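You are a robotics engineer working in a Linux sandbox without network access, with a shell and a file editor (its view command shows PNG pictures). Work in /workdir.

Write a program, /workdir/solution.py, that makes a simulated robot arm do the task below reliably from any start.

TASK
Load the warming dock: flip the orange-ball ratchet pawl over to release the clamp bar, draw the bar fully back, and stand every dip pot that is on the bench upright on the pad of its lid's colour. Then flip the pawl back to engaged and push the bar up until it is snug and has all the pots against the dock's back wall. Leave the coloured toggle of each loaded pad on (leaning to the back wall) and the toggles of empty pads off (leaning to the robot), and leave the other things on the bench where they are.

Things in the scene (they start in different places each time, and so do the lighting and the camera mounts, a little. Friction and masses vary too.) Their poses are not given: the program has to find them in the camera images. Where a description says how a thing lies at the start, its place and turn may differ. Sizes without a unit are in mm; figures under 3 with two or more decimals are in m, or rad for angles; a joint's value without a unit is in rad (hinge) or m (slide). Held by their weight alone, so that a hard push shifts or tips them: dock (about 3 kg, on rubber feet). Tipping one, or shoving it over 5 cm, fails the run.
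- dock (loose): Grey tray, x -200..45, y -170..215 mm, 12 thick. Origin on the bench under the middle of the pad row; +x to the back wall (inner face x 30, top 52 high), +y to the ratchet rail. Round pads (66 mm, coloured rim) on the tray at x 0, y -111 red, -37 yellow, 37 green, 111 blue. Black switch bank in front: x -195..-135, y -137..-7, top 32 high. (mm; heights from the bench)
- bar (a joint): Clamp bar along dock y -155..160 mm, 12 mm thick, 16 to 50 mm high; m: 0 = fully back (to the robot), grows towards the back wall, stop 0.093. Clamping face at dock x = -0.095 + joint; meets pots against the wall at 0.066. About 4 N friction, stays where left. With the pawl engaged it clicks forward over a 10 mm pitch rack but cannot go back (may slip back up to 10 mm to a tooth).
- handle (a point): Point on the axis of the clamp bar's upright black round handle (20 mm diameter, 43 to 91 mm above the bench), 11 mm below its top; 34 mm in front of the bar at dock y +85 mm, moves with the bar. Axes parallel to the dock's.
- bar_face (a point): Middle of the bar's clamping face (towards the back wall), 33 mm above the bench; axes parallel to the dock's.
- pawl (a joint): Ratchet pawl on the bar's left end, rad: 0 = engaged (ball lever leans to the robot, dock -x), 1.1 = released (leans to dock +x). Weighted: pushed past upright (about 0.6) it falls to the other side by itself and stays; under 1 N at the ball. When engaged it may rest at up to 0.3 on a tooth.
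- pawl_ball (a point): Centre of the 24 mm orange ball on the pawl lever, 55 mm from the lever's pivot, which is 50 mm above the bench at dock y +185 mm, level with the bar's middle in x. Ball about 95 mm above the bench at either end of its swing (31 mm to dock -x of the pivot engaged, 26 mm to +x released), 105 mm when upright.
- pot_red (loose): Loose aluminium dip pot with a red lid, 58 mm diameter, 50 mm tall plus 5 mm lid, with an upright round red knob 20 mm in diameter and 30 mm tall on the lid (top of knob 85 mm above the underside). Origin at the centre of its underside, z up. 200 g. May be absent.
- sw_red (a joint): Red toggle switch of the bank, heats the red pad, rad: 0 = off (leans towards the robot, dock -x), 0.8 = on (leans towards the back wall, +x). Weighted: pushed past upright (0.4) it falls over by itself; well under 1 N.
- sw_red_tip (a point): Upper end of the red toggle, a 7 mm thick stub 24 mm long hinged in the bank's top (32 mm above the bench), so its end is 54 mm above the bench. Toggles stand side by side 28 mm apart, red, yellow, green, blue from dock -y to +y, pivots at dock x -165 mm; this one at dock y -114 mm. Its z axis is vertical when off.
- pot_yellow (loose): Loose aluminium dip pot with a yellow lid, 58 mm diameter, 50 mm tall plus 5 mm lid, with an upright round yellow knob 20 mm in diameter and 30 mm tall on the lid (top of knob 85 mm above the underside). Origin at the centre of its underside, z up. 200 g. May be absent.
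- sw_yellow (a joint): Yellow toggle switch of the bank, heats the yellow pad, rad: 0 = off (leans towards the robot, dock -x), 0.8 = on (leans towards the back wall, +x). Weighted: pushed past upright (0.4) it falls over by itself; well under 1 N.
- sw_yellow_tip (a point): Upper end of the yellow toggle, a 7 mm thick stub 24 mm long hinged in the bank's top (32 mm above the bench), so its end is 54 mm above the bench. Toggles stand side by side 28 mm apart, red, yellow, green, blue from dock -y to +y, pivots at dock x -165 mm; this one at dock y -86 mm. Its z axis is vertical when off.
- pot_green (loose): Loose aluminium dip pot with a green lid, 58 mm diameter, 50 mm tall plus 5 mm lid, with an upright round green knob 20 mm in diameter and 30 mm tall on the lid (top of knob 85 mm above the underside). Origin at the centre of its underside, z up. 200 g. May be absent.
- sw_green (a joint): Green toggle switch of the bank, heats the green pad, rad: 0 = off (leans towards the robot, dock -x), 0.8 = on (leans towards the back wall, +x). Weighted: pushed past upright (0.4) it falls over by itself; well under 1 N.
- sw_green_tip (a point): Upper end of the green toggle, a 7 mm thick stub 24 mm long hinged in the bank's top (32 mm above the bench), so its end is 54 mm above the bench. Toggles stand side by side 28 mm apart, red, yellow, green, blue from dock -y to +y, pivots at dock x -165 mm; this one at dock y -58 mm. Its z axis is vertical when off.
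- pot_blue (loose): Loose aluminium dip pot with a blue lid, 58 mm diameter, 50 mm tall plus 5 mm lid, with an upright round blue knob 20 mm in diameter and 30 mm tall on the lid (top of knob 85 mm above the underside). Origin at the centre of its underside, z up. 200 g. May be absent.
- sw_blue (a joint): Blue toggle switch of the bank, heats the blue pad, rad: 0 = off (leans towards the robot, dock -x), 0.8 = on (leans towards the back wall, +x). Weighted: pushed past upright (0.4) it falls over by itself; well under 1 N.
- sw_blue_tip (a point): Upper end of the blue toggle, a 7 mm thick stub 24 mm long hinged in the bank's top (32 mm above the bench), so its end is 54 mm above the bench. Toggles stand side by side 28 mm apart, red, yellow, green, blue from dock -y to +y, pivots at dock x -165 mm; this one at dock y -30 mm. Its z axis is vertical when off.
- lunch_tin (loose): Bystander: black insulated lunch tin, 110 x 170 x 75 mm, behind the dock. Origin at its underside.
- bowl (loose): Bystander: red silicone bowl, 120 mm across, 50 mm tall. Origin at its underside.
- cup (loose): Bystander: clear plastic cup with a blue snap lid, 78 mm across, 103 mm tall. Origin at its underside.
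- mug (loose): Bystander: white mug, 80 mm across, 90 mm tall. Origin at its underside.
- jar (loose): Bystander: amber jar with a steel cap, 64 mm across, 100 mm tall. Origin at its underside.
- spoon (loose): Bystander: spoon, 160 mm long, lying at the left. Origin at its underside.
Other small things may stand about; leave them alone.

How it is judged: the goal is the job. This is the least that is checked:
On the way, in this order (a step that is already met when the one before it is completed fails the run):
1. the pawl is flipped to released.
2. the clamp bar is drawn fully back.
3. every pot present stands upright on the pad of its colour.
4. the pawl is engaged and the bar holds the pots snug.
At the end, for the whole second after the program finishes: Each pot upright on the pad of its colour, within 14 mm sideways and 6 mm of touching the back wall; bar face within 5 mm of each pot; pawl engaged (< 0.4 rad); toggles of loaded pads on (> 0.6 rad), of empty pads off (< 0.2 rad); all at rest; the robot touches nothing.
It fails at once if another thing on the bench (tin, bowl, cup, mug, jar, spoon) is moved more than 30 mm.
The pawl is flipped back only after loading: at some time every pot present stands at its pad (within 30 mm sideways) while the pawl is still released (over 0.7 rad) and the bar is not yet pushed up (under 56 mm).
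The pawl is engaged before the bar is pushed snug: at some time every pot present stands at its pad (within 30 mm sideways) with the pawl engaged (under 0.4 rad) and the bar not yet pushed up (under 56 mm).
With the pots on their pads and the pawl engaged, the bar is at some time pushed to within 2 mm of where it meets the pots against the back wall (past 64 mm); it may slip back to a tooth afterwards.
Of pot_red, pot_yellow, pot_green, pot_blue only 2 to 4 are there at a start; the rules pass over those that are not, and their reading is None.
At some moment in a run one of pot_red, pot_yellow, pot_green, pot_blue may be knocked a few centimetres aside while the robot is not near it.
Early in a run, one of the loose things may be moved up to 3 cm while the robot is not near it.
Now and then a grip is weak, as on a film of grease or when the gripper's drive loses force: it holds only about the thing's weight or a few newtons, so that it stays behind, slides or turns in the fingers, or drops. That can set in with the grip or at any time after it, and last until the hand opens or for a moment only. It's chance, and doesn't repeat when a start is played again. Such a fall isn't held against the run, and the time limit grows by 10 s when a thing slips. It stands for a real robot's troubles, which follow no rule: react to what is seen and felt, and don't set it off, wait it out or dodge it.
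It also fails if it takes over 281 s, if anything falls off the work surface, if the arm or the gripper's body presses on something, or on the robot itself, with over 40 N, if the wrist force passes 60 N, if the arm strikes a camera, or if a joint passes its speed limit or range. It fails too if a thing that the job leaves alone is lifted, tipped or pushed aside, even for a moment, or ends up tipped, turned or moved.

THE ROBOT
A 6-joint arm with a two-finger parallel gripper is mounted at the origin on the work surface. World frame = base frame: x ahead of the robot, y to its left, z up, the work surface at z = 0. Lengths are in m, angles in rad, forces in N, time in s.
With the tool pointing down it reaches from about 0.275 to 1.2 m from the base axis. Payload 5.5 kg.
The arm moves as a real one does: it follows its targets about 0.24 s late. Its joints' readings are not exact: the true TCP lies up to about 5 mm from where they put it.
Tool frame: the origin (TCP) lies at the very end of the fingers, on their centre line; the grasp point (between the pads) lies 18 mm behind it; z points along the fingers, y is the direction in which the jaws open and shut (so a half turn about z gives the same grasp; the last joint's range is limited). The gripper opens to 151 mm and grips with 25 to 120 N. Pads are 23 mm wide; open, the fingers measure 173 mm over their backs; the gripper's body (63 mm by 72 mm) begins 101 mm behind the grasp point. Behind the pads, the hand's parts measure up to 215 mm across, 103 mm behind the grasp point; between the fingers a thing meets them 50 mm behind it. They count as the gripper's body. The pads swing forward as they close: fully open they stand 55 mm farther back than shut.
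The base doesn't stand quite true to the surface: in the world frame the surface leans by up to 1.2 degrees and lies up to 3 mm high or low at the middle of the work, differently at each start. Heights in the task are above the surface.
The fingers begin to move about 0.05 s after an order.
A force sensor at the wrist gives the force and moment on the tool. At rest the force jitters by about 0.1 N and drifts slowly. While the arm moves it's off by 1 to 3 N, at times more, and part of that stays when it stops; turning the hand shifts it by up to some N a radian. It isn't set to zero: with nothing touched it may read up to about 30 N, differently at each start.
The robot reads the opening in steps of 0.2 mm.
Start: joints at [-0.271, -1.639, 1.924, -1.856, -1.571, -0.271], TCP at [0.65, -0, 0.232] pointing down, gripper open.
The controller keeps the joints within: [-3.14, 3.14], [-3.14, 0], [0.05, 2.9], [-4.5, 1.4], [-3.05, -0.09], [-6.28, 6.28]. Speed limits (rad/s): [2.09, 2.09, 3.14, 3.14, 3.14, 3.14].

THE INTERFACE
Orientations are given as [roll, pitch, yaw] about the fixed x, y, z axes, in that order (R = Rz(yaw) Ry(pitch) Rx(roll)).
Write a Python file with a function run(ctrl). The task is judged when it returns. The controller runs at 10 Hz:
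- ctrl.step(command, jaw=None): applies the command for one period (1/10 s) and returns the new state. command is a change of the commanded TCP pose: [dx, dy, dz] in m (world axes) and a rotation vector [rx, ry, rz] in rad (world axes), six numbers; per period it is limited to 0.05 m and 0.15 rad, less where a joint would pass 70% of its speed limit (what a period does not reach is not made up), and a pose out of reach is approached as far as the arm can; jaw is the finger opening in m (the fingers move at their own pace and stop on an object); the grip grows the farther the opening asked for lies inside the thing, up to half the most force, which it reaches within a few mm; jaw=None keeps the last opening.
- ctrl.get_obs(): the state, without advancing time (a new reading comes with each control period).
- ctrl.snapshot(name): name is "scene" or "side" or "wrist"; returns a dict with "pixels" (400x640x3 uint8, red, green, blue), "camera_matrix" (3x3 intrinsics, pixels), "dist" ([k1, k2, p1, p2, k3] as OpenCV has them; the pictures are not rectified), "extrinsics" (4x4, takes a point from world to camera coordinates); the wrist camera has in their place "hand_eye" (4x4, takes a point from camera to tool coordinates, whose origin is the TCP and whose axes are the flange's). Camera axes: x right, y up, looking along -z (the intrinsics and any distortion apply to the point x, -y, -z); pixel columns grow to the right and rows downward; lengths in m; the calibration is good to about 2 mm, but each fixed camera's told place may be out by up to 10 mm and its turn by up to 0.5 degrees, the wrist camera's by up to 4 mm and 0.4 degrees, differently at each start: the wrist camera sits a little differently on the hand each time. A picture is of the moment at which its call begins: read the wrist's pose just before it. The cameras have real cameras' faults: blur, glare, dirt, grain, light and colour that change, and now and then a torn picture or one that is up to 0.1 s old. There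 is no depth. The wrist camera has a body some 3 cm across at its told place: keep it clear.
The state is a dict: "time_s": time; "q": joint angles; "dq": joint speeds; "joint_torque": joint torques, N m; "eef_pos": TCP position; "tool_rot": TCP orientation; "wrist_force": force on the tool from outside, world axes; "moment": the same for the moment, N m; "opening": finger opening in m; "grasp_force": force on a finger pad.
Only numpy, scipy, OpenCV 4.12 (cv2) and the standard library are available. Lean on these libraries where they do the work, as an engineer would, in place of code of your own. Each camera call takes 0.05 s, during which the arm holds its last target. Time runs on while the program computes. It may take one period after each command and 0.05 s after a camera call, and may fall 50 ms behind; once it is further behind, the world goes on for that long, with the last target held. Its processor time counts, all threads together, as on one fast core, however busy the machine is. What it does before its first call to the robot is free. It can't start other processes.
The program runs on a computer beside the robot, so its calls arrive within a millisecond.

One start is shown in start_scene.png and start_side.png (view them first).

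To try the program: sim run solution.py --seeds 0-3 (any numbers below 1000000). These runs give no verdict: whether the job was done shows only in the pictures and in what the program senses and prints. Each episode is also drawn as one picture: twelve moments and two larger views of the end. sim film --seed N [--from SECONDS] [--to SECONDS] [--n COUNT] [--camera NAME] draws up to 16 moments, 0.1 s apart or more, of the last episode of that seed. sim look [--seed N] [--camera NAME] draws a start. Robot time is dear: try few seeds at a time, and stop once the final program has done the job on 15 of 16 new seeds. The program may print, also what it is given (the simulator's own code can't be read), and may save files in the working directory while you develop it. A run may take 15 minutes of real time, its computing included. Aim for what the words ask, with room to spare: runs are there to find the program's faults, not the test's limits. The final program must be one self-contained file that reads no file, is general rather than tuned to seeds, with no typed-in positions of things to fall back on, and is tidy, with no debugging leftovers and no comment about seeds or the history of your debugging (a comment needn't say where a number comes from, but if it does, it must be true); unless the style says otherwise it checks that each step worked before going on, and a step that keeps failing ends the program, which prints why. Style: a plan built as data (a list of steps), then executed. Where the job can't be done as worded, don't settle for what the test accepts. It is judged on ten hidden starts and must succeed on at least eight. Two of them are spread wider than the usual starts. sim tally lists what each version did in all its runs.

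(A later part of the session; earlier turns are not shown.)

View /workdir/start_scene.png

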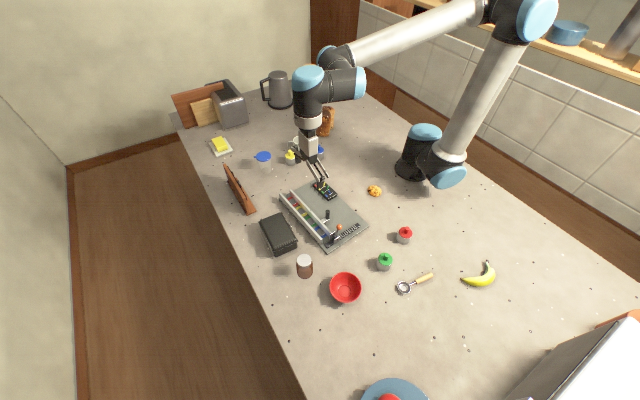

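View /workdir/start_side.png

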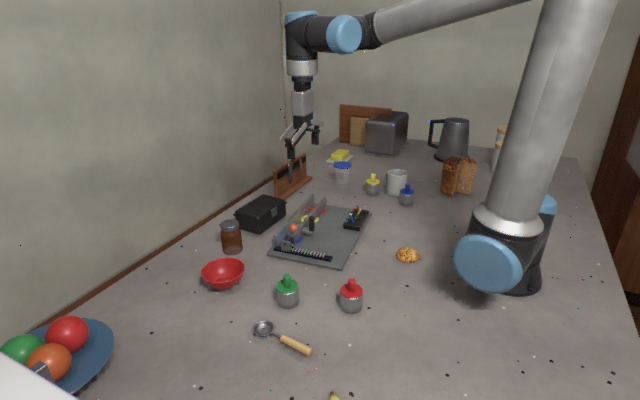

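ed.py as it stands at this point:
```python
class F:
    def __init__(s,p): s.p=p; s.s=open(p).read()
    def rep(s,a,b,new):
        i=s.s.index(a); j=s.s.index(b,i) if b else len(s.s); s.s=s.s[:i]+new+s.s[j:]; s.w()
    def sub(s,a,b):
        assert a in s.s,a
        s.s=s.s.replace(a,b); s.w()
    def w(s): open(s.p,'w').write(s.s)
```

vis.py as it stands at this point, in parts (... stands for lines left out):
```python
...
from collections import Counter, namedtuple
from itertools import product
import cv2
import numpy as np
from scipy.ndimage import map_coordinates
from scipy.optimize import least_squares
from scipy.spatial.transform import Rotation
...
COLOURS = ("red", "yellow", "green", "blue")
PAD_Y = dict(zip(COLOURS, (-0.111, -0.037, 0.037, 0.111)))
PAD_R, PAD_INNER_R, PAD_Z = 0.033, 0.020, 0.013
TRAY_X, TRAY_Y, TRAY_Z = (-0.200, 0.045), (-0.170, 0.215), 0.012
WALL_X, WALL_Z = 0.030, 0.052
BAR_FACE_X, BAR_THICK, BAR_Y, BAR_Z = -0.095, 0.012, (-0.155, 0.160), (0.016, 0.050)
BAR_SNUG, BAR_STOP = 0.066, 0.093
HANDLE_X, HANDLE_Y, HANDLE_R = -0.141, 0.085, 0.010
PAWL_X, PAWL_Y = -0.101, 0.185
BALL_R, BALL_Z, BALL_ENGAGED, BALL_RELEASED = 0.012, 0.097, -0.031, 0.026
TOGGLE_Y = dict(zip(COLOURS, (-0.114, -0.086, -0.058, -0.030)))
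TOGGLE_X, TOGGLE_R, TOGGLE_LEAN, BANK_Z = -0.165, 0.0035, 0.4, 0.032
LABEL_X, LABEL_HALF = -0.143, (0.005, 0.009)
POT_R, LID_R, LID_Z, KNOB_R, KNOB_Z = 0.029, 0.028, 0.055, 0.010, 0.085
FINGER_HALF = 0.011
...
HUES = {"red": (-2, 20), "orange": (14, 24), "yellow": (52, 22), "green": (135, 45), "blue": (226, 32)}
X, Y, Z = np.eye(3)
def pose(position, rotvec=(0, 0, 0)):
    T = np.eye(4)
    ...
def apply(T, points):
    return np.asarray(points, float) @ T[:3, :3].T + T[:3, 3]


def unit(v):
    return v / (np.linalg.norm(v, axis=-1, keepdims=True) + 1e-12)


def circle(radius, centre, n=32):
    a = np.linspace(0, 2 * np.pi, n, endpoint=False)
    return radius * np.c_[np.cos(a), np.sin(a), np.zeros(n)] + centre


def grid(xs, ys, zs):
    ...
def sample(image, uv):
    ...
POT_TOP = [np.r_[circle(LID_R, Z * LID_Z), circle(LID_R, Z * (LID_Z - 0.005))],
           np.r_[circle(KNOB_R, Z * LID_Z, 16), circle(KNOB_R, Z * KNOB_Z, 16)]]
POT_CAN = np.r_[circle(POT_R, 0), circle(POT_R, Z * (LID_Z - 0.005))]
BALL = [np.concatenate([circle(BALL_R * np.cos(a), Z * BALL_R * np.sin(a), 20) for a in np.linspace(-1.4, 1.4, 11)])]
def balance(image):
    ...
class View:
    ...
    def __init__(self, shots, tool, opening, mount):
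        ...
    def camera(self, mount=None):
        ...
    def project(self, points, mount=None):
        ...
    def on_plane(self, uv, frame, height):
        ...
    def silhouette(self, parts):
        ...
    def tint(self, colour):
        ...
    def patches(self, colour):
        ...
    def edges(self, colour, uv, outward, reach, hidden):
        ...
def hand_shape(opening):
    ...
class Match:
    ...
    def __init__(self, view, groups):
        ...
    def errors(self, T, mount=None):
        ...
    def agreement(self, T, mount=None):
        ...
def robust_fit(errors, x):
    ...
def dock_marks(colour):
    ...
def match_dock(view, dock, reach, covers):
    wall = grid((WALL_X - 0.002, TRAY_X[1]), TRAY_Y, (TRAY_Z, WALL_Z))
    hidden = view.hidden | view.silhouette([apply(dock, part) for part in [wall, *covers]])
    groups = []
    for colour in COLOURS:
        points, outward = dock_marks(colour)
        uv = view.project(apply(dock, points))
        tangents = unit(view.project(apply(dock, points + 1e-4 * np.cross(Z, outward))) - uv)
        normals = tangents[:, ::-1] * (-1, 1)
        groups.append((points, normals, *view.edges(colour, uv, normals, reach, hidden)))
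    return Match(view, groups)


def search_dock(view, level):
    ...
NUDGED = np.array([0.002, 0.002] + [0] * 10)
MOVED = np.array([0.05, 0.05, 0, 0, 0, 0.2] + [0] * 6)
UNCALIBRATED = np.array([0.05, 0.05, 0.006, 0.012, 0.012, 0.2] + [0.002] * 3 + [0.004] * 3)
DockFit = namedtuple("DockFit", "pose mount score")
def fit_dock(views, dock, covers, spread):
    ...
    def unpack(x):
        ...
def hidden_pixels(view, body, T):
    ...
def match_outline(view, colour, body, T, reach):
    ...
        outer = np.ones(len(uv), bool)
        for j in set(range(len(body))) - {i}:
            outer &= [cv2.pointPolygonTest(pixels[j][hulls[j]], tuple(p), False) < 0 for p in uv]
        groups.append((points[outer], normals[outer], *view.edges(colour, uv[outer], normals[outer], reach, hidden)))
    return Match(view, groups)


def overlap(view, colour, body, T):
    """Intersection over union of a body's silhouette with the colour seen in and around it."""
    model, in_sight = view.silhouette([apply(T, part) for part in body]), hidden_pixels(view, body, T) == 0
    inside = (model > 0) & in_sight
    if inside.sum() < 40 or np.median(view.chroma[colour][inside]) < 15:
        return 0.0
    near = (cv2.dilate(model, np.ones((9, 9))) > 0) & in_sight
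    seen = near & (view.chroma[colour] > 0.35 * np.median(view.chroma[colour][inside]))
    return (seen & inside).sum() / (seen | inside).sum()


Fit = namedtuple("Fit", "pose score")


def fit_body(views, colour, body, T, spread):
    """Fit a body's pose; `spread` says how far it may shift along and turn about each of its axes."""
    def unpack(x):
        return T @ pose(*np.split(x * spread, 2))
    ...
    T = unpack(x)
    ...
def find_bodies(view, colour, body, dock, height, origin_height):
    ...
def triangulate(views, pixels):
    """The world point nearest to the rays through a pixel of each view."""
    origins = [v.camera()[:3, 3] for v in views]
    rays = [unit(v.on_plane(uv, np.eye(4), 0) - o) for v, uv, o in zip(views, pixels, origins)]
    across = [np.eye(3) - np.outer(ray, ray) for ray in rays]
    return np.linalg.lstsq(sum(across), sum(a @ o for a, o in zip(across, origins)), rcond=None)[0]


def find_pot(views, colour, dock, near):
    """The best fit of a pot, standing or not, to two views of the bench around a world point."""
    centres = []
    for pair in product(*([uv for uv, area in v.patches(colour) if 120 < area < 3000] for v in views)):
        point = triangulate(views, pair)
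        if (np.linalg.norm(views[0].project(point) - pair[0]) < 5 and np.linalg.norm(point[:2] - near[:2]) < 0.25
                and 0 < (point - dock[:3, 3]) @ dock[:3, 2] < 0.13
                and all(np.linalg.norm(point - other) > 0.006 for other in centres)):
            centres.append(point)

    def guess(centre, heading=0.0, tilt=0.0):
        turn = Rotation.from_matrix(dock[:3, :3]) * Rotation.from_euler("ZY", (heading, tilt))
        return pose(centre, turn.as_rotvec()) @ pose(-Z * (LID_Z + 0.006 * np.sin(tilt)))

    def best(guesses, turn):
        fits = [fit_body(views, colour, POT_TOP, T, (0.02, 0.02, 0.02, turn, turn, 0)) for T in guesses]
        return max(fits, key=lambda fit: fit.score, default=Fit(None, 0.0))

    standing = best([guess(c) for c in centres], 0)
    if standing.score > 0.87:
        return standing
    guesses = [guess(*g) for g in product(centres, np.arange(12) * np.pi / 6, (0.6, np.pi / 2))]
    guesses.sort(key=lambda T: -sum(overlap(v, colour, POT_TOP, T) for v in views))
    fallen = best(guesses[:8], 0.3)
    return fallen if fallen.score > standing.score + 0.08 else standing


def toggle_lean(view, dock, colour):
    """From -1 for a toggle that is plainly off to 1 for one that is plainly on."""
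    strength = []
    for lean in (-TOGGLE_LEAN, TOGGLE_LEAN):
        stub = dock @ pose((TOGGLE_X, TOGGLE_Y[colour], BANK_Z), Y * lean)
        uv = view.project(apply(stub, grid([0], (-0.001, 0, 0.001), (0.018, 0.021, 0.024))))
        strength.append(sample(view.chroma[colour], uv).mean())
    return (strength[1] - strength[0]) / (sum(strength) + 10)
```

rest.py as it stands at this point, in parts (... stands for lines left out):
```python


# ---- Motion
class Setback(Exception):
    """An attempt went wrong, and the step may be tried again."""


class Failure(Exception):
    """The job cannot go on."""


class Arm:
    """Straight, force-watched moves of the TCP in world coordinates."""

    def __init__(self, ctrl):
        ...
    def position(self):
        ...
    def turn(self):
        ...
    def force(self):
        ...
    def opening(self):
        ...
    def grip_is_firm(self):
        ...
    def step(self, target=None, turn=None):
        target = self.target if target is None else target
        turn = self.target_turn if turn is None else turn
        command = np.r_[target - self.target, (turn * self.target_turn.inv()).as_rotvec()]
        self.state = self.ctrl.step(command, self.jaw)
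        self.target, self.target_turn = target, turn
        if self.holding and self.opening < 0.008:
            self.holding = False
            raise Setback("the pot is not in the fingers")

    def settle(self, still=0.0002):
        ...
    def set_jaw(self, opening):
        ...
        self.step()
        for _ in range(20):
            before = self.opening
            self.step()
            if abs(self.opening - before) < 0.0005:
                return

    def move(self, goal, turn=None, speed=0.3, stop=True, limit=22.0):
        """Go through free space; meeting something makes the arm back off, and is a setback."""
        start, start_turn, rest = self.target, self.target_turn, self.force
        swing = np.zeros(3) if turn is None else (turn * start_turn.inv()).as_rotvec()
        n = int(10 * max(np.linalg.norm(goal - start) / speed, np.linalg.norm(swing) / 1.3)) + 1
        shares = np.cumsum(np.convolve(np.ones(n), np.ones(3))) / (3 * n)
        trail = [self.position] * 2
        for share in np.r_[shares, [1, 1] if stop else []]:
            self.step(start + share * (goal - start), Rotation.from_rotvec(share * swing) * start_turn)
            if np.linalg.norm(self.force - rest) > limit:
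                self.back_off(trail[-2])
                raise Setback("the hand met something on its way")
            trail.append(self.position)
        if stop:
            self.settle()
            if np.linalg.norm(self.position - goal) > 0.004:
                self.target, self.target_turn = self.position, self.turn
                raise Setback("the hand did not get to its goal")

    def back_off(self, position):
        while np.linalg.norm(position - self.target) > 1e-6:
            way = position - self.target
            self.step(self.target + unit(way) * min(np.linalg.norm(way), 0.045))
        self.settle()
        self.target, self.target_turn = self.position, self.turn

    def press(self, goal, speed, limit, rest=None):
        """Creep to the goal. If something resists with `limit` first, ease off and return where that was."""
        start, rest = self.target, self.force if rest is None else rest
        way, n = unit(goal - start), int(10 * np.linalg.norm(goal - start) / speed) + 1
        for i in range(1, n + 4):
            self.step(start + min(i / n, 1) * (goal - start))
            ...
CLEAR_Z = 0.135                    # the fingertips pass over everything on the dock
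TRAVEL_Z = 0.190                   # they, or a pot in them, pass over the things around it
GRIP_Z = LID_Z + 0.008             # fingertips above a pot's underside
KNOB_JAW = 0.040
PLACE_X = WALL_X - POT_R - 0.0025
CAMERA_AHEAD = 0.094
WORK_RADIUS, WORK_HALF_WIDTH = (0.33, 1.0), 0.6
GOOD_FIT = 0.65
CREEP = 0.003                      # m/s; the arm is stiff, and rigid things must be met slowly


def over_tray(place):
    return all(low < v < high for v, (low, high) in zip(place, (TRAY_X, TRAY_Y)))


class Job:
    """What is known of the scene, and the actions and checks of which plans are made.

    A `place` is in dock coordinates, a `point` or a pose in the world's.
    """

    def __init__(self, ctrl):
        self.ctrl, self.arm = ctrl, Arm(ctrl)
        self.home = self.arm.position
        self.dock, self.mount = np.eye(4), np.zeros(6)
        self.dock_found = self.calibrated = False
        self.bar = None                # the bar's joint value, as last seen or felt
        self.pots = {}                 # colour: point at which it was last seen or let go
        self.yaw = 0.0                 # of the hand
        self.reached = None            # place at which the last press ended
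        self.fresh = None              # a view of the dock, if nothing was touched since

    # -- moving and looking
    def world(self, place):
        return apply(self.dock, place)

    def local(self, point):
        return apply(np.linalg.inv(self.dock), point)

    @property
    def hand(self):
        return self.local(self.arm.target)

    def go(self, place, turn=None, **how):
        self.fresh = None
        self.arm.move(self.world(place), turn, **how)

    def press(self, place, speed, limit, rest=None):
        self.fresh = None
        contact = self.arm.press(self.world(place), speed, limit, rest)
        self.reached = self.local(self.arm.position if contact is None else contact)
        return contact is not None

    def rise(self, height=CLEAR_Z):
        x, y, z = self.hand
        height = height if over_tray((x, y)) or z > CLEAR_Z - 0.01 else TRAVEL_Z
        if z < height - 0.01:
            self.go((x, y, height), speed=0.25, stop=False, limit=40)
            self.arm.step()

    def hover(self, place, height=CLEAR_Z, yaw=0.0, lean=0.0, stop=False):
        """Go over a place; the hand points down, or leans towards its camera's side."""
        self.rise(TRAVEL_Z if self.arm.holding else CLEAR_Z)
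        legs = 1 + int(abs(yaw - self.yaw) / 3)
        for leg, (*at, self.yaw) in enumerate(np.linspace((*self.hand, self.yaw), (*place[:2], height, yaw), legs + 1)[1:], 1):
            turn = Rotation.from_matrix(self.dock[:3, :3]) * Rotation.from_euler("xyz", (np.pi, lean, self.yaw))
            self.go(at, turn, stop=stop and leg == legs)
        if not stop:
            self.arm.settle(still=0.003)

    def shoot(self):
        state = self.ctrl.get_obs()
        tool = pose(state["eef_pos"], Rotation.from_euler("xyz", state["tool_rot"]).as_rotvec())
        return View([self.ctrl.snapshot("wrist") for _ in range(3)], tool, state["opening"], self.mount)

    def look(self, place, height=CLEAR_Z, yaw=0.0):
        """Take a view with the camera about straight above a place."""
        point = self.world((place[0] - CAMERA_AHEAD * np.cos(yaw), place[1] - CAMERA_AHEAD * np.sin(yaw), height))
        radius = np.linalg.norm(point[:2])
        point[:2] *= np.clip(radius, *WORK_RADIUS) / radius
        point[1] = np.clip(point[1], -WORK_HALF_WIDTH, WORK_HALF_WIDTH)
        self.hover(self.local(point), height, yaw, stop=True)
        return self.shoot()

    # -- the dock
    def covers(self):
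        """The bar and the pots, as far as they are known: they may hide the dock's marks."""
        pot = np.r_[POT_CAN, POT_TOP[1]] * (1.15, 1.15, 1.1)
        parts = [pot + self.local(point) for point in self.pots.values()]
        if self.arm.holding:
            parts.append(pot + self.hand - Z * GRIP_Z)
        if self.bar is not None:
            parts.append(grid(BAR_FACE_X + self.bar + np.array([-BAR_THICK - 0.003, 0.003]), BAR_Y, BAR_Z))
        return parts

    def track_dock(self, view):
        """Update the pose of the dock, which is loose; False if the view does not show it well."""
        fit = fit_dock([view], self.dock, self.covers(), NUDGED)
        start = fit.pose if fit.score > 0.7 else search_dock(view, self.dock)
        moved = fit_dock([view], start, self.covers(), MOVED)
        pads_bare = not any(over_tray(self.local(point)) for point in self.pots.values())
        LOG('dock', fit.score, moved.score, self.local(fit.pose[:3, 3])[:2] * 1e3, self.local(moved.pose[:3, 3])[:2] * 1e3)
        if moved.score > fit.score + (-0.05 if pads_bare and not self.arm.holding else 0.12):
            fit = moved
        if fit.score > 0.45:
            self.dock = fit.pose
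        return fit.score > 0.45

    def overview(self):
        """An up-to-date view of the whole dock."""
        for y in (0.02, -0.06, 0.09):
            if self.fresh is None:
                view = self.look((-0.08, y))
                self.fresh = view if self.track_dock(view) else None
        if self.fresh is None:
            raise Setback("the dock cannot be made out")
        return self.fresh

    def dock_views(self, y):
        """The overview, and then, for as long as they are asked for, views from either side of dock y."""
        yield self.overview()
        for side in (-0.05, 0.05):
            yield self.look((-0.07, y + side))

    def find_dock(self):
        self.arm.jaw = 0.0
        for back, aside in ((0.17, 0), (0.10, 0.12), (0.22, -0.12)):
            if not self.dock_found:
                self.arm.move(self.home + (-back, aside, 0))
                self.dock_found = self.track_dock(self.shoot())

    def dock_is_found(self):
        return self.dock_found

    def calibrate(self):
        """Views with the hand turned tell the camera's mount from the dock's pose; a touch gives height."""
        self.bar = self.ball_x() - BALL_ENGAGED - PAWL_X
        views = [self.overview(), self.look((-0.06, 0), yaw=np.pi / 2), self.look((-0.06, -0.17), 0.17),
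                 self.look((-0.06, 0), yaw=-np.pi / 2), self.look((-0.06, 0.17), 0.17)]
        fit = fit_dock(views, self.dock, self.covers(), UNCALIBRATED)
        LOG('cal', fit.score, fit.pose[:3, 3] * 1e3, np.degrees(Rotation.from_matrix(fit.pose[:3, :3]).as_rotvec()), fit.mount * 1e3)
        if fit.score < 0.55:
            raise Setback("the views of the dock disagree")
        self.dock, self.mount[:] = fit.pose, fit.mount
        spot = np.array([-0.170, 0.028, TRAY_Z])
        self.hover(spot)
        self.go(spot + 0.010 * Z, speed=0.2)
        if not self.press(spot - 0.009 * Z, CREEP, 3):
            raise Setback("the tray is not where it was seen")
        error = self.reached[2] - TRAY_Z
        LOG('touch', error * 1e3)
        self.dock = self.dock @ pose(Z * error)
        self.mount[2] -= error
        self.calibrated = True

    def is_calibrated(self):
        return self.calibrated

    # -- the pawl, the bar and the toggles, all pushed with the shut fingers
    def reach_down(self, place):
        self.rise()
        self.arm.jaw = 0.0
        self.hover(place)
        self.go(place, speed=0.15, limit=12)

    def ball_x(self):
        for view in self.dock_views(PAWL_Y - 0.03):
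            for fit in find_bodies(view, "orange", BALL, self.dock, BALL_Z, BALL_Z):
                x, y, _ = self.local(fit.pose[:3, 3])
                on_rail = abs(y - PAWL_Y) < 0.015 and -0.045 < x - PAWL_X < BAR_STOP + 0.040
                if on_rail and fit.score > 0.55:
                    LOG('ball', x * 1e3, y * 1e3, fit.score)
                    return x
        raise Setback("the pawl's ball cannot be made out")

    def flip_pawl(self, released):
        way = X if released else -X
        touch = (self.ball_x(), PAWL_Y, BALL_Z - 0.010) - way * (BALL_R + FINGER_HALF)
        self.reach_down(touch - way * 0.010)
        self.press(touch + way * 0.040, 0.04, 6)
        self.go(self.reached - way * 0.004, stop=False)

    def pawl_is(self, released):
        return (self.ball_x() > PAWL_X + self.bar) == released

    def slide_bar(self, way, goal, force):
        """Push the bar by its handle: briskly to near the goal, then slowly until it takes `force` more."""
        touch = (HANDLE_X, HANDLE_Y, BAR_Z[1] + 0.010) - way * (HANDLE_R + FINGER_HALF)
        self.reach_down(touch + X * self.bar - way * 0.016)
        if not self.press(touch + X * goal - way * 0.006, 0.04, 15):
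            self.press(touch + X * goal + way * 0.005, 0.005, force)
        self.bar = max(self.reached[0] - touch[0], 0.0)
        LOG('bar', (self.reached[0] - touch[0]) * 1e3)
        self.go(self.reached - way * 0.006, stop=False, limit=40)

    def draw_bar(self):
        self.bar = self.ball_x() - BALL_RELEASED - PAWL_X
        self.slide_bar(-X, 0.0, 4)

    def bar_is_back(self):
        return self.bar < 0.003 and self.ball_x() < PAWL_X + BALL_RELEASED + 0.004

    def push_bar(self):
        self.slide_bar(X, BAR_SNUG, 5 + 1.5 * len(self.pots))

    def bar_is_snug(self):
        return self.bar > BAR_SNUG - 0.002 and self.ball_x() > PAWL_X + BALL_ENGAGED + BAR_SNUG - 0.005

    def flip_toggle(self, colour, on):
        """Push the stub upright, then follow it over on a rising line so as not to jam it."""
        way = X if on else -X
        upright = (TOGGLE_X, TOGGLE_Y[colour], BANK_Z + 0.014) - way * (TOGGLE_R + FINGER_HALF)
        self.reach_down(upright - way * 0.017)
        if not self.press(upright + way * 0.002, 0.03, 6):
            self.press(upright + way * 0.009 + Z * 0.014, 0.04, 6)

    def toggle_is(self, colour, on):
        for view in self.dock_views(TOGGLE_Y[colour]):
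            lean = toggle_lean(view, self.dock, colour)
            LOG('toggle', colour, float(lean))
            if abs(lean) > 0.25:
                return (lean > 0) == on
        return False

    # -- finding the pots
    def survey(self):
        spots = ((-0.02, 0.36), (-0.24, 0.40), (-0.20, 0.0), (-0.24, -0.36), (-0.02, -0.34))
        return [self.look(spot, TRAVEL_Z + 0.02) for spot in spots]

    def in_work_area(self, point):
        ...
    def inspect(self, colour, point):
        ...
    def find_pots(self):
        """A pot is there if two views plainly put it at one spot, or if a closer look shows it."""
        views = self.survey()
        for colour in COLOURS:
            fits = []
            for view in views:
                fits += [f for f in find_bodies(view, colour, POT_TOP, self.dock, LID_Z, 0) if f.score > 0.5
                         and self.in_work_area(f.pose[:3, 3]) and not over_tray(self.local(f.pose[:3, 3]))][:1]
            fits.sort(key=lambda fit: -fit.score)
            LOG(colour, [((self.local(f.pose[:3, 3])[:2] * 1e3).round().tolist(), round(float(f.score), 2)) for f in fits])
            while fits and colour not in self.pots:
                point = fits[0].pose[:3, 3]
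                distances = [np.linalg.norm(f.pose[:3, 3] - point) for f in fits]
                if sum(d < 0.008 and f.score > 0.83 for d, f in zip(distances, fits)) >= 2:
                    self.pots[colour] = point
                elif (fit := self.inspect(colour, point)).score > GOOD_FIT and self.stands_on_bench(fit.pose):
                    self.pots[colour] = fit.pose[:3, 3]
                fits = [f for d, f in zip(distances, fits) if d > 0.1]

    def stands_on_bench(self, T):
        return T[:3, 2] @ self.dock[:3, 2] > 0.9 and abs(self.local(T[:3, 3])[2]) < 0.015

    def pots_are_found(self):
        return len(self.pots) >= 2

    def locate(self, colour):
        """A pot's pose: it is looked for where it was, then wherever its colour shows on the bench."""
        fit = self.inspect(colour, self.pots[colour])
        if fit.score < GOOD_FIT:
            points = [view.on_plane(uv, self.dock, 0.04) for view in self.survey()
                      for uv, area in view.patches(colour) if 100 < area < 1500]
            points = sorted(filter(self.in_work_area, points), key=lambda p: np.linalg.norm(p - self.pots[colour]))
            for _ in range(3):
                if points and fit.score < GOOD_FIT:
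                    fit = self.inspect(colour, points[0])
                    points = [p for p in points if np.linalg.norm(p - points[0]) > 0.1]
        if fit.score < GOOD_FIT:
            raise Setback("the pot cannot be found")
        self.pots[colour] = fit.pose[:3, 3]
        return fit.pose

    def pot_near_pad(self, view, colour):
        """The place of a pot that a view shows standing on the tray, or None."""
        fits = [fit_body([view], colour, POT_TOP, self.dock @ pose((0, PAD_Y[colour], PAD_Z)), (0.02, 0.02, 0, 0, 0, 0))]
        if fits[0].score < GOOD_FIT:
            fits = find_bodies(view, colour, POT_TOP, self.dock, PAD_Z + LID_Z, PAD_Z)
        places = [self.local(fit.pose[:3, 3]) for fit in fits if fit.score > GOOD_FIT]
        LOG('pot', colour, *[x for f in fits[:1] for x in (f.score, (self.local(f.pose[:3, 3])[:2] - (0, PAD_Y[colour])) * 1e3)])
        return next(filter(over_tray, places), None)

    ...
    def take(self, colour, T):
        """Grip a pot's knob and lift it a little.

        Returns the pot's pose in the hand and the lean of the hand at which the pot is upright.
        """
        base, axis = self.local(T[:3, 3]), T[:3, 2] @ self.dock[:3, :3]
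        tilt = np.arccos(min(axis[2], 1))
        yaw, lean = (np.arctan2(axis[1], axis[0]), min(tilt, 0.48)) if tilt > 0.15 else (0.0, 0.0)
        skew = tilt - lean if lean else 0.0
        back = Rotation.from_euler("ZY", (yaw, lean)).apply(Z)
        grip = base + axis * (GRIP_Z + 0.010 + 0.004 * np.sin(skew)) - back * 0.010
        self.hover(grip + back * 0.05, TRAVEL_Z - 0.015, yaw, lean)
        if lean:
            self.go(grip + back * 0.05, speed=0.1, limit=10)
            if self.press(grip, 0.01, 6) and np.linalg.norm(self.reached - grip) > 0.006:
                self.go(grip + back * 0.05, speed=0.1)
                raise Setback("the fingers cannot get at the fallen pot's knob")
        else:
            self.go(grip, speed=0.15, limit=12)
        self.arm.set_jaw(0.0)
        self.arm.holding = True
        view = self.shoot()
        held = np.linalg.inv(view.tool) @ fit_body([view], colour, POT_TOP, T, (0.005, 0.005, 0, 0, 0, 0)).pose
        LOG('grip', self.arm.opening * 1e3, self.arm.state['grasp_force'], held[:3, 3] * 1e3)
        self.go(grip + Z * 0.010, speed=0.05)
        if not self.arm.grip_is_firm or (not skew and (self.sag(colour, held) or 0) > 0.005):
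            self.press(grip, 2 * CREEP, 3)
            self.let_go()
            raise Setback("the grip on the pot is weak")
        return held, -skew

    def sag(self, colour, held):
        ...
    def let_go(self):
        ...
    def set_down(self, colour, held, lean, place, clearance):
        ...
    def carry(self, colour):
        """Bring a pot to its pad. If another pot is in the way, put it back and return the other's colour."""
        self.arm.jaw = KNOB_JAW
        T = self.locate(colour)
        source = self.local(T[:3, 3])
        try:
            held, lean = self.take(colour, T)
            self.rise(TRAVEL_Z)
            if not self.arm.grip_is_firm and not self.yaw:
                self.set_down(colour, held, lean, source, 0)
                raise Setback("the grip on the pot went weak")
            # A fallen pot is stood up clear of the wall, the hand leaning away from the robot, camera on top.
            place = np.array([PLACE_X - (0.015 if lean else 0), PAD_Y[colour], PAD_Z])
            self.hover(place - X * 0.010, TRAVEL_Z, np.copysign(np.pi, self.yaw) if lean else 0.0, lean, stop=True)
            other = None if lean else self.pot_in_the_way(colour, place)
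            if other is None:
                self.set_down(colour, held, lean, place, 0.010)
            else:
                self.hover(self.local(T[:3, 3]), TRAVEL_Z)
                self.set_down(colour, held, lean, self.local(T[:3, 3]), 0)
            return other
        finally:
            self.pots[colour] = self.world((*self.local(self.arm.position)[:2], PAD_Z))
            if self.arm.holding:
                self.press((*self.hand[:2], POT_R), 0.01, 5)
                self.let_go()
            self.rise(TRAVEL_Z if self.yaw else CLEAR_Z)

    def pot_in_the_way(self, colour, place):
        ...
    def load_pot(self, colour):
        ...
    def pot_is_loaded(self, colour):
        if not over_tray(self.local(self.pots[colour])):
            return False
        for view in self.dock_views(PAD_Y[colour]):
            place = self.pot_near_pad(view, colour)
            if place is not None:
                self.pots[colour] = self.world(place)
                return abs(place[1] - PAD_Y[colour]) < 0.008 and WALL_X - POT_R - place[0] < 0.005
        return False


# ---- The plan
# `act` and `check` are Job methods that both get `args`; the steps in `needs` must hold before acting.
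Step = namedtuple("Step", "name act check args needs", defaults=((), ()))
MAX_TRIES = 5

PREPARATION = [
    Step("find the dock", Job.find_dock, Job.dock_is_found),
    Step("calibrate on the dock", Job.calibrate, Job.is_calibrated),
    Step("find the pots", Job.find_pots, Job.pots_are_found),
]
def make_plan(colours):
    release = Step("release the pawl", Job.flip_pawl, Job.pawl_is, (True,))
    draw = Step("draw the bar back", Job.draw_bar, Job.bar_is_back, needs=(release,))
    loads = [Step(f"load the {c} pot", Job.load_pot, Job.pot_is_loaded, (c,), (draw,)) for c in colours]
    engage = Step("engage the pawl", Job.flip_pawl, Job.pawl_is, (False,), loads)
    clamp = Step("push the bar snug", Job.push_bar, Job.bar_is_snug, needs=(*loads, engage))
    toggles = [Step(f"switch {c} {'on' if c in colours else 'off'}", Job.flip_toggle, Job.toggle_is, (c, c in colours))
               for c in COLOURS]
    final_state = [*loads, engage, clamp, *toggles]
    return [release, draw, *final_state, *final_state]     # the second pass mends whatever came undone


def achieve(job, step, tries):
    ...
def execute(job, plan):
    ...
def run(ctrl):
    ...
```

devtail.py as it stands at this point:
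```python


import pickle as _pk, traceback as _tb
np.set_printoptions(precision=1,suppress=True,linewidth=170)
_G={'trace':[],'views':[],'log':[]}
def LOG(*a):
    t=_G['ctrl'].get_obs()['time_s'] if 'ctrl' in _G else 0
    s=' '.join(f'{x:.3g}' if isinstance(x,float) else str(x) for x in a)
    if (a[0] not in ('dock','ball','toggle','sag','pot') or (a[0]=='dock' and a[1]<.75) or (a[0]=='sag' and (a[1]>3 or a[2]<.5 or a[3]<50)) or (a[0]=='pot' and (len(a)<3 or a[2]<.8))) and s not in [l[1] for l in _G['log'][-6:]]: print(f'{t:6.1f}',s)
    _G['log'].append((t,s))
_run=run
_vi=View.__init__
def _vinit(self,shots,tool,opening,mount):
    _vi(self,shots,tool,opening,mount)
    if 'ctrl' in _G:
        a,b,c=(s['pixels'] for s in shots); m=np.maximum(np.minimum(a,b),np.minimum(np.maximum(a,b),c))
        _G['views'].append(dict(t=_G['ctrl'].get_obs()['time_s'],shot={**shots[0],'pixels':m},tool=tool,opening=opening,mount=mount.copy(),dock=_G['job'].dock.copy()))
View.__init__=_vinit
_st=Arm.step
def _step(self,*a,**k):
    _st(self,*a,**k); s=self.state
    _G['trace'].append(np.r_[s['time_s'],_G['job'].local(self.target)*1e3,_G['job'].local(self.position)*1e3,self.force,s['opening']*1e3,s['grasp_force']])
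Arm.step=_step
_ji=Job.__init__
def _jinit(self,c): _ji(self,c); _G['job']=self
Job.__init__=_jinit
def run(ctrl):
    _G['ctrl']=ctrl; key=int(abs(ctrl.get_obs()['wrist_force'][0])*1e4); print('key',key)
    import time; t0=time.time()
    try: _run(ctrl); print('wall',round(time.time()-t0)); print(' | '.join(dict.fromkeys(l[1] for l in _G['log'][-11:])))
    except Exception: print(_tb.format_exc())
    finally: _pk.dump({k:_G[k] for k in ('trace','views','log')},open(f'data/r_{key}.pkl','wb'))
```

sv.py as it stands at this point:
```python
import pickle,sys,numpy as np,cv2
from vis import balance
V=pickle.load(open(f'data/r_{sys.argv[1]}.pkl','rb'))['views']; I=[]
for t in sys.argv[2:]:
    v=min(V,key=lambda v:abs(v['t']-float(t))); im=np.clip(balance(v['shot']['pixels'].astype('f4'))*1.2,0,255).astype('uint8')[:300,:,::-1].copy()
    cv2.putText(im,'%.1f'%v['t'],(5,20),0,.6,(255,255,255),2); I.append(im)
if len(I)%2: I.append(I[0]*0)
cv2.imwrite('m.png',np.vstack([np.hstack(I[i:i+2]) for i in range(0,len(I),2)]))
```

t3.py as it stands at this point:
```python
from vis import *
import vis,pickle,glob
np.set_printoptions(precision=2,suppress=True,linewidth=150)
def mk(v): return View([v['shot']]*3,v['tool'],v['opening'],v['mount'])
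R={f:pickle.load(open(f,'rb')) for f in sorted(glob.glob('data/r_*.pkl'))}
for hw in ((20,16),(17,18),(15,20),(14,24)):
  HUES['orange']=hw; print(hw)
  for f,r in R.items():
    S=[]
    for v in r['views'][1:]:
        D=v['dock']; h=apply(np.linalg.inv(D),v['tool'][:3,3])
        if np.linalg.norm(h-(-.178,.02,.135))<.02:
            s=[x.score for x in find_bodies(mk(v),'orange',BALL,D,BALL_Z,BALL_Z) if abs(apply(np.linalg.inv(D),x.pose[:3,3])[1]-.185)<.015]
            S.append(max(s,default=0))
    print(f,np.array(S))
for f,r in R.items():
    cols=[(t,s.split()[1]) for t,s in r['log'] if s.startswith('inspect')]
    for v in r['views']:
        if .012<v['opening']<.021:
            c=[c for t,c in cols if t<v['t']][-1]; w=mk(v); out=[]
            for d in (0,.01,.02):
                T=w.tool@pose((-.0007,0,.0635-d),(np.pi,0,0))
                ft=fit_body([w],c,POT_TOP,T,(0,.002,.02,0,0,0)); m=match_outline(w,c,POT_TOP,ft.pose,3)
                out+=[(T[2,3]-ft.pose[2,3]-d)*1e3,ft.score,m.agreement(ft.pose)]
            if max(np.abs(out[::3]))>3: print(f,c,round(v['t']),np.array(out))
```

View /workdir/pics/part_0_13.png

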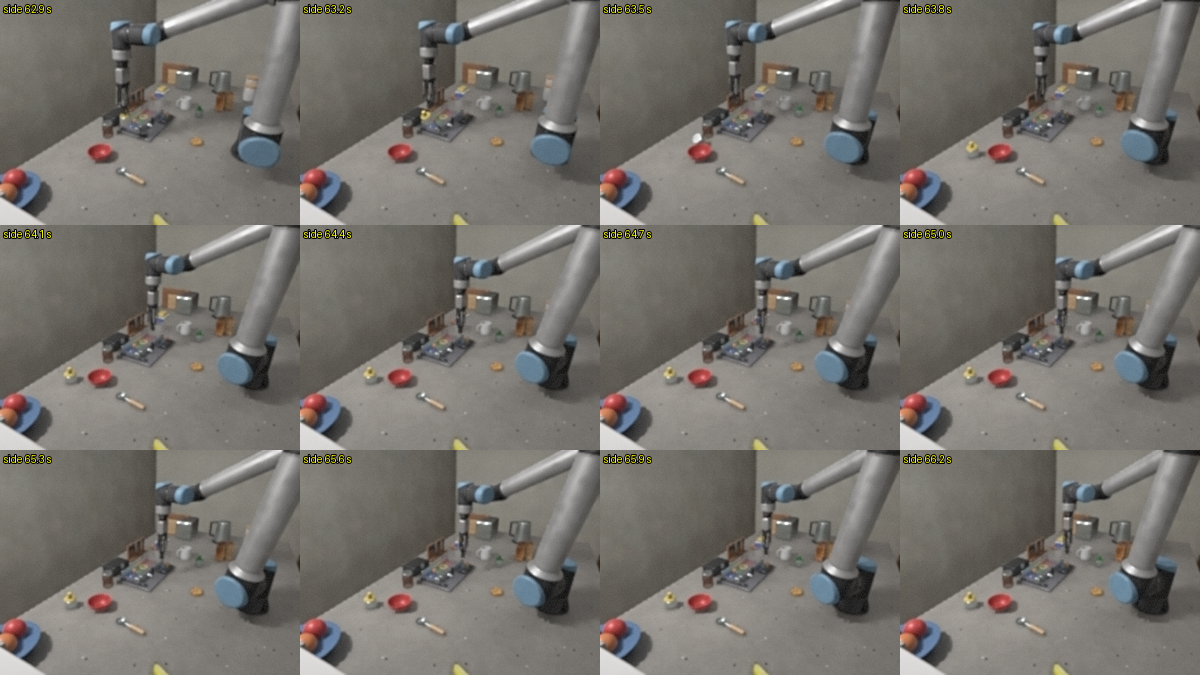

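```bash
cd /workdir; rm -f data/r_82331.pkl data/r_17882.pkl; python3 - <<'E'
from ed import F
v=F('vis.py')
v.rep("def overlap","Fit = namedtuple(\"Fit\"",'''def overlap(view, colour, body, T):
    """How well, from 0 to 1, a colour fills a body's silhouette and keeps to it."""
    model, in_sight = view.silhouette([apply(T, part) for part in body]), hidden_pixels(view, body, T) == 0
    near = (cv2.dilate(model, np.ones((9, 9))) > 0) & in_sight
    inside, chroma = model[near] > 0, view.chroma[colour][near]
    if inside.sum() < 40 or np.median(chroma[inside]) < 15:
        return 0.0
    seen = chroma > 0.35 * np.median(chroma[inside])
    shaded = chroma > 0.4 * view.value[near] + 4
    return (seen | shaded)[inside].mean() ** 2 * inside[seen].mean()


''')
v.rep("def find_pot","def toggle_lean",'''def stereo_pots(views, colour, dock, allowed):
    """Fit a pot, standing or not, wherever two views show its colour at an allowed point; best fit first."""
    def height(point):
        return (point - dock[:3, 3]) @ dock[:3, 2]

    def guess(centre, heading=0.0, tilt=0.0):
        turn = Rotation.from_matrix(dock[:3, :3]) * Rotation.from_euler("ZY", (heading, tilt))
        return pose(centre, turn.as_rotvec()) @ pose(-Z * (LID_Z + 0.006 * np.sin(tilt)))

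    def fit_at(centre):
        standing = fit_body(views, colour, POT_TOP, guess(centre), (0.02, 0.02, 0.02, 0, 0, 0))
        if standing.score > 0.87:
            return standing
        guesses = [guess(centre, *g) for g in product(np.arange(8) * np.pi / 4, (0.6, np.pi / 2))]
        guesses.sort(key=lambda T: -sum(overlap(v, colour, POT_TOP, T) for v in views))
        fallen = max((fit_body(views, colour, POT_TOP, T, (0.02, 0.02, 0.02, 0.3, 0.15, 0)) for T in guesses[:3]),
                     key=lambda fit: fit.score)
        return fallen if fallen.score > standing.score + 0.08 else standing

    centres = []
    for pair in product(*([uv for uv, area in v.patches(colour) if 80 < area < 3000] for v in views)):
        point = triangulate(views, pair)
        if (np.linalg.norm(views[0].project(point) - pair[0]) < 5 and allowed(point) and 0.005 < height(point) < 0.13
                and all(np.linalg.norm(point - other) > 0.008 for other in centres)):
            centres.append(point)
    fits = [fit for fit in map(fit_at, centres) if -0.015 < height(fit.pose[:3, 3]) < 0.09]
    return sorted(fits, key=lambda fit: -fit.score)


''')
r=F('rest.py')
r.sub('''        if stop:
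            self.settle()
            if np.linalg.norm(self.position - goal) > 0.004:
                self.target, self.target_turn = self.position, self.turn
                raise Setback("the hand did not get to its goal")
''','''        if stop:
            self.settle()
            turn = self.target_turn
            if np.linalg.norm(self.position - goal) > 0.0015 or (self.turn * turn.inv()).magnitude() > 0.01:
                # The controller drops what the joints' speed limits cut from a command.
                self.target, self.target_turn = self.position, self.turn
                if not make_up:
                    raise Setback("the hand did not get to its goal")
                self.move(goal, turn, min(speed, 0.1), limit=limit, make_up=False)
''')
r.sub("stop=True, limit=22.0):","stop=True, limit=22.0, make_up=True):")
r.sub("GOOD_FIT = 0.65","FAIR_FIT, GOOD_FIT, PLAIN_FIT = 0.52, 0.68, 0.80")
r.sub("        self.yaw = 0.0 ","        self.placed = set()            # colours of the pots that were set down on their pads\n        self.dropped = set()           # colours of the pots that fell, and may be anywhere\n        self.yaw = 0.0 ")
r.sub("np.array([-0.170, 0.028, TRAY_Z])","np.array([-0.158, 0.040, TRAY_Z])"); r.sub("spot + 0.010 * Z","spot + 0.011 * Z")
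r.rep("    def survey","        for colour in COLOURS:\n            fits = []",'''    def stereo(self, colour, point, height, half_base, radius):
        """Look from two sides for a pot within a radius of a point."""
        place = self.local(point)
        side = np.copysign(half_base, self.hand[1] - place[1])
        views = [self.look(place + (-0.02, y, 0), height) for y in (side, -side)]
        return stereo_pots(views, colour, self.dock, lambda p: in_work_area(p) and distance(p, point) < radius)

    def inspect(self, colour, point):
        fit = next(iter(self.stereo(colour, point, TRAVEL_Z - 0.015, 0.085, 0.2)), Fit(None, 0.0))
        LOG('inspect', colour, fit.score, *(() if fit.pose is None else (self.local(fit.pose[:3, 3]) * 1e3, fit.pose[:3, 2] @ self.dock[:3, :3] * 100)))
        return fit

    def find_pots(self):
        """A pot is there if two views plainly put it at one spot, or if a closer look shows it."""
        around_dock = ((-0.02, 0.36), (-0.22, 0.42), (-0.20, 0.0), (-0.22, -0.40), (-0.02, -0.34))
        views = [self.look(place, TRAVEL_Z + 0.02) for place in around_dock]
''')
r.sub("if f.score > 0.5\n                         and self.in_work_area","if f.score > FAIR_FIT\n                         and in_work_area")
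r.sub("f.score > 0.83","f.score > PLAIN_FIT")
r.sub("[np.linalg.norm(f.pose[:3, 3] - point) for f in fits]","[distance(f.pose[:3, 3], point) for f in fits]")
r.sub("class Job:",'''def in_work_area(point):
    return 0.25 < np.linalg.norm(point[:2]) < 1.15 and point[0] > 0 and abs(point[1]) < WORK_HALF_WIDTH + 0.08


class Job:''')
v.sub("def circle(",'''def distance(a, b):
    """Distance as seen from above."""
    return np.hypot(a[0] - b[0], a[1] - b[1])


def circle(''')
r.rep("    def locate","    def pot_near_pad",'''    def likely_points(self, colour):
        """Where to look for a pot: where it was, then where views from high up show something like it."""
        last = self.pots[colour]
        if colour not in self.dropped:
            yield last
        tried = []
        for centre in (last, *self.world(grid((-0.2, 0.12), (0.3, -0.3), [0]))):
            for fit in self.stereo(colour, centre, 0.30, 0.10, 0.6)[:2]:
                if fit.score > 0.42 and all(distance(fit.pose[:3, 3], p) > 0.08 for p in tried):
                    tried.append(fit.pose[:3, 3])
                    yield apply(fit.pose, Z * LID_Z)

    def locate(self, colour):
        """A pot's present pose. A doubtful one is looked at again from straight above."""
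        for point in self.likely_points(colour):
            fit = self.inspect(colour, point)
            if 0.42 < fit.score < 0.87 and distance(apply(fit.pose, Z * LID_Z), point) > 0.06:
                fit = self.inspect(colour, apply(fit.pose, Z * LID_Z))
            if fit.score > FAIR_FIT:
                self.pots[colour] = fit.pose[:3, 3]
                self.dropped.discard(colour)
                return fit.pose
        raise Setback("the pot cannot be found")

''')
r.sub("if fits[0].score < GOOD_FIT:\n            fits = find","if fits[0].score < GOOD_FIT:\n            fits += find")
r.sub("        places = [self.local(fit.pose[:3, 3]) for fit in fits if fit.score > GOOD_FIT]","        fits.sort(key=lambda fit: -fit.score)\n        places = [self.local(fit.pose[:3, 3]) for fit in fits if fit.score > FAIR_FIT]")
r.sub("TRAVEL_Z - 0.015, yaw, lean)","TRAVEL_Z - 0.015, yaw, lean, stop=lean > 0)")
r.sub("self.go(grip + Z * 0.010, speed=0.05)","self.go(grip + Z * 0.010, speed=0.05, limit=40)")
r.sub("        source = self.local(T[:3, 3])\n        try:","        source = self.local(T[:3, 3])\n        self.placed.discard(colour)\n        try:")
r.rep("                self.set_down(colour, held, lean, place, 0.010)","        finally",'''                self.set_down(colour, held, lean, place, 0.010)
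                if not lean:
                    self.placed.add(colour)
            else:
                self.hover(self.local(T[:3, 3]), TRAVEL_Z)
                self.set_down(colour, held, lean, self.local(T[:3, 3]), 0)
            return other
        except Dropped:
            if self.hand[2] > source[2] + GRIP_Z + 0.02:
                self.dropped.add(colour)
            raise
''')
r.sub('raise Setback("the pot is not in the fingers")','raise Dropped("the pot is not in the fingers")')
r.sub("class Failure",'''class Dropped(Setback):
    """The fingers have lost what they held."""


class Failure''')
r.sub("        if not over_tray(self.local(self.pots[colour])):\n            return False","        if colour not in self.placed:\n            return False")
r.sub("(c,), (draw,))","(c,), (release, draw))"); r.sub("MAX_TRIES = 5","MAX_TRIES = 6")
d=F('devtail.py'); d.sub("'pixels':m}","'pixels':cv2.imencode('.png',m)[1]}")
s=F('sv.py'); s.sub("balance(v['shot']['pixels'].astype","balance(cv2.imdecode(v['shot']['pixels'],1).astype")
E
python3 - <<'E'
import pickle,glob,cv2
for f in glob.glob('/workdir/data/r_*'):
    r=pickle.load(open(f,'rb'))
    for v in r['views']: v['shot']['pixels']=cv2.imencode('.png',v['shot']['pixels'])[1]
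    pickle.dump(r,open(f,'wb'))
E
cat > t4.py <<'E'
from vis import *
import pickle,glob,time
np.set_printoptions(precision=2,suppress=True,linewidth=150)
def mk(v): return View([{**v['shot'],'pixels':cv2.imdecode(v['shot']['pixels'],1)}]*3,v['tool'],v['opening'],v['mount'])
for f in sorted(glob.glob('data/r_*.pkl')):
    r=pickle.load(open(f,'rb')); print(f); V=r['views']; up=[]
    for t,s in r['log']:
        if s.startswith('inspect'):
            vs=[v for v in V if v['t']<=t][-2:]; D=vs[0]['dock']; t0=time.time(); c=np.mean([v['tool'][:3,3] for v in vs],0)+X*.11
            F=stereo_pots([mk(v) for v in vs],s.split()[1],D,lambda p:distance(p,c)<.2)
            if F and F[0].score>.87 and F[0].pose[2,2]>.9: up.append(F[0].score); continue
            print('  ',s[8:],'->',*[(f'{x.score:.2f}',(apply(np.linalg.inv(D),x.pose[:3,3])*1e3).round().tolist(),(x.pose[:3,2]@D[:3,:3]).round(2).tolist()) for x in F[:1]],round(time.time()-t0,1))
    S=[]
    for v in V[1:]:
        D=v['dock']; h=apply(np.linalg.inv(D),v['tool'][:3,3])
        if np.linalg.norm(h-(-.178,.02,.135))<.02:
            w=mk(v); S+=[fit_body([w],c,POT_TOP,D@pose((0,PAD_Y[c],PAD_Z)),(.02,.02,0,0,0,0)).score for c in COLOURS]
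    S=np.sort(S); print('   upright',min(up),'pads',S[S<.52][-3:],S[S>.52][:3])
    sv=[v for v in V if 20<v['t']<36 and abs(v['tool'][2,3]-.205)<.02]; W=[mk(v) for v in sv]; D=sv[0]['dock']
    for c in COLOURS:
        print('   stereo',c,[(round(float(x.score),2),(x.pose[:2,3]*100).round().tolist()) for i in (0,1,3) for x in stereo_pots(W[i:i+2],c,D,lambda p:abs(p[1])<.68 and p[0]>0) if .42<x.score<.85][:4],end='')
    print()
E
OMP_NUM_THREADS=1 python3 t4.py
```

```text
data/r_10264.pkl
   yellow 0.445 [-356.6  -58.4  -60.3] [  0.  -0. 100.] -> 1.0
   red 0.751 [ -28.2 -212.9   34.2] [ -8.7 -99.4  -6.2] -> ('0.72', [-29.0, -213.0, 36.0], [-0.08, -0.99, -0.07]) 1.8
   green 0.724 [ 3.1 42.  42.5] [-21.  -97.5  -7.1] -> ('0.62', [1.0, 43.0, 44.0], [-0.18, -0.98, -0.08]) 1.6
   green 0.852 [-20.3  38.2  12.9] [  0.  -0. 100.] -> ('0.86', [-20.0, 38.0, 13.0], [0.0, -0.0, 1.0]) 1.5
   upright 0.8966803861965578 pads [0.22 0.31 0.35] [0.84 0.86 0.9 ]
   stereo red []   stereo yellow []   stereo green [(0.6, [55.0, 42.0])]   stereo blue []
data/r_2728.pkl
   yellow 0.907 [-363.2  260.3   -0.6] -> ('0.84', [-363.0, 260.0, -1.0], [-0.0, -0.0, 1.0]) 0.6
   upright 0.8700514357693736 pads [0.19 0.19 0.19] [0.88 0.88 0.92]
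   stereo red []   stereo yellow []   stereo green [(0.73, [53.0, 32.0])]   stereo blue [(0.74, [61.0, -24.0])]
data/r_32966.pkl
   yellow 0.336 [  0.3 -30.4 -36.2] [ -0.  -0. 100.] -> 0.1
   yellow 0.308 [ -1.8 -35.9 -21.4] [ -0.  -0. 100.] -> 0.3
   yellow 0.904 [-27.6 320.4  27.8] [-29.2  95.6  -2.7] -> ('0.89', [-28.0, 320.0, 28.0], [-0.29, 0.96, -0.03]) 0.9
   yellow 0.751 [-16.9 -38.6  13.5] [ -0.  -0. 100.] -> ('0.74', [-17.0, -39.0, 14.0], [-0.0, -0.0, 1.0]) 0.4
   yellow 0.747 [-16.6 -38.7  13.5] [ -0.  -0. 100.] -> ('0.74', [-17.0, -39.0, 14.0], [-0.0, -0.0, 1.0]) 0.4
   green 0.68 [-349.3   31.1   38.5] [-26.6  95.3 -14.6] -> ('0.38', [-366.0, 29.0, 27.0], [-0.07, 1.0, -0.03]) 0.2
   green 0.789 [-342.1   33.3   26.4] [-23.1  97.3  -1.5] -> ('0.72', [-342.0, 33.0, 26.0], [-0.23, 0.97, -0.01]) 0.5
   green 0.8 [-341.2   33.5   26.5] [-23.3  97.2  -1.9] -> ('0.72', [-342.0, 33.0, 27.0], [-0.23, 0.97, -0.02]) 0.9
   green 0.786 [-334.2   35.    26.7] [-27.   96.3  -2.3] -> ('0.71', [-334.0, 35.0, 26.0], [-0.27, 0.96, -0.02]) 0.7
   upright 0.9303632986751732 pads [0.34 0.35 0.39] [0.87 0.87 0.87]
   stereo red []   stereo yellow []   stereo green [(0.82, [37.0, -23.0])]   stereo blue []
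data/r_36200.pkl
   upright 0.9589982953106118 pads [0.3  0.35 0.37] [0.87 0.88 0.9 ]
   stereo red []   stereo yellow []   stereo green []   stereo blue []
data/r_38860.pkl
   upright 0.9413972459931423 pads [0.21 0.23 0.29] [0.85 0.88 0.89]
   stereo red [(0.78, [49.0, 43.0]), (0.77, [49.0, 43.0]), (0.77, [49.0, 43.0])]   stereo yellow []   stereo green []   stereo blue []
data/r_45062.pkl
   upright 0.9518703303240391 pads [0.18 0.19 0.19] [0.89 0.89 0.89]
   stereo red []   stereo yellow [(0.54, [23.0, 7.0]), (0.45, [27.0, 9.0])]   stereo green []   stereo blue []
data/r_91148.pkl
   upright 0.8901971539350317 pads [0.23 0.26 0.26] [0.81 0.81 0.87]
   stereo red []   stereo yellow [(0.8, [57.0, 34.0]), (0.8, [57.0, 34.0])]   stereo green [(0.83, [51.0, -38.0])]   stereo blue [(0.8, [49.0, 37.0])]
```

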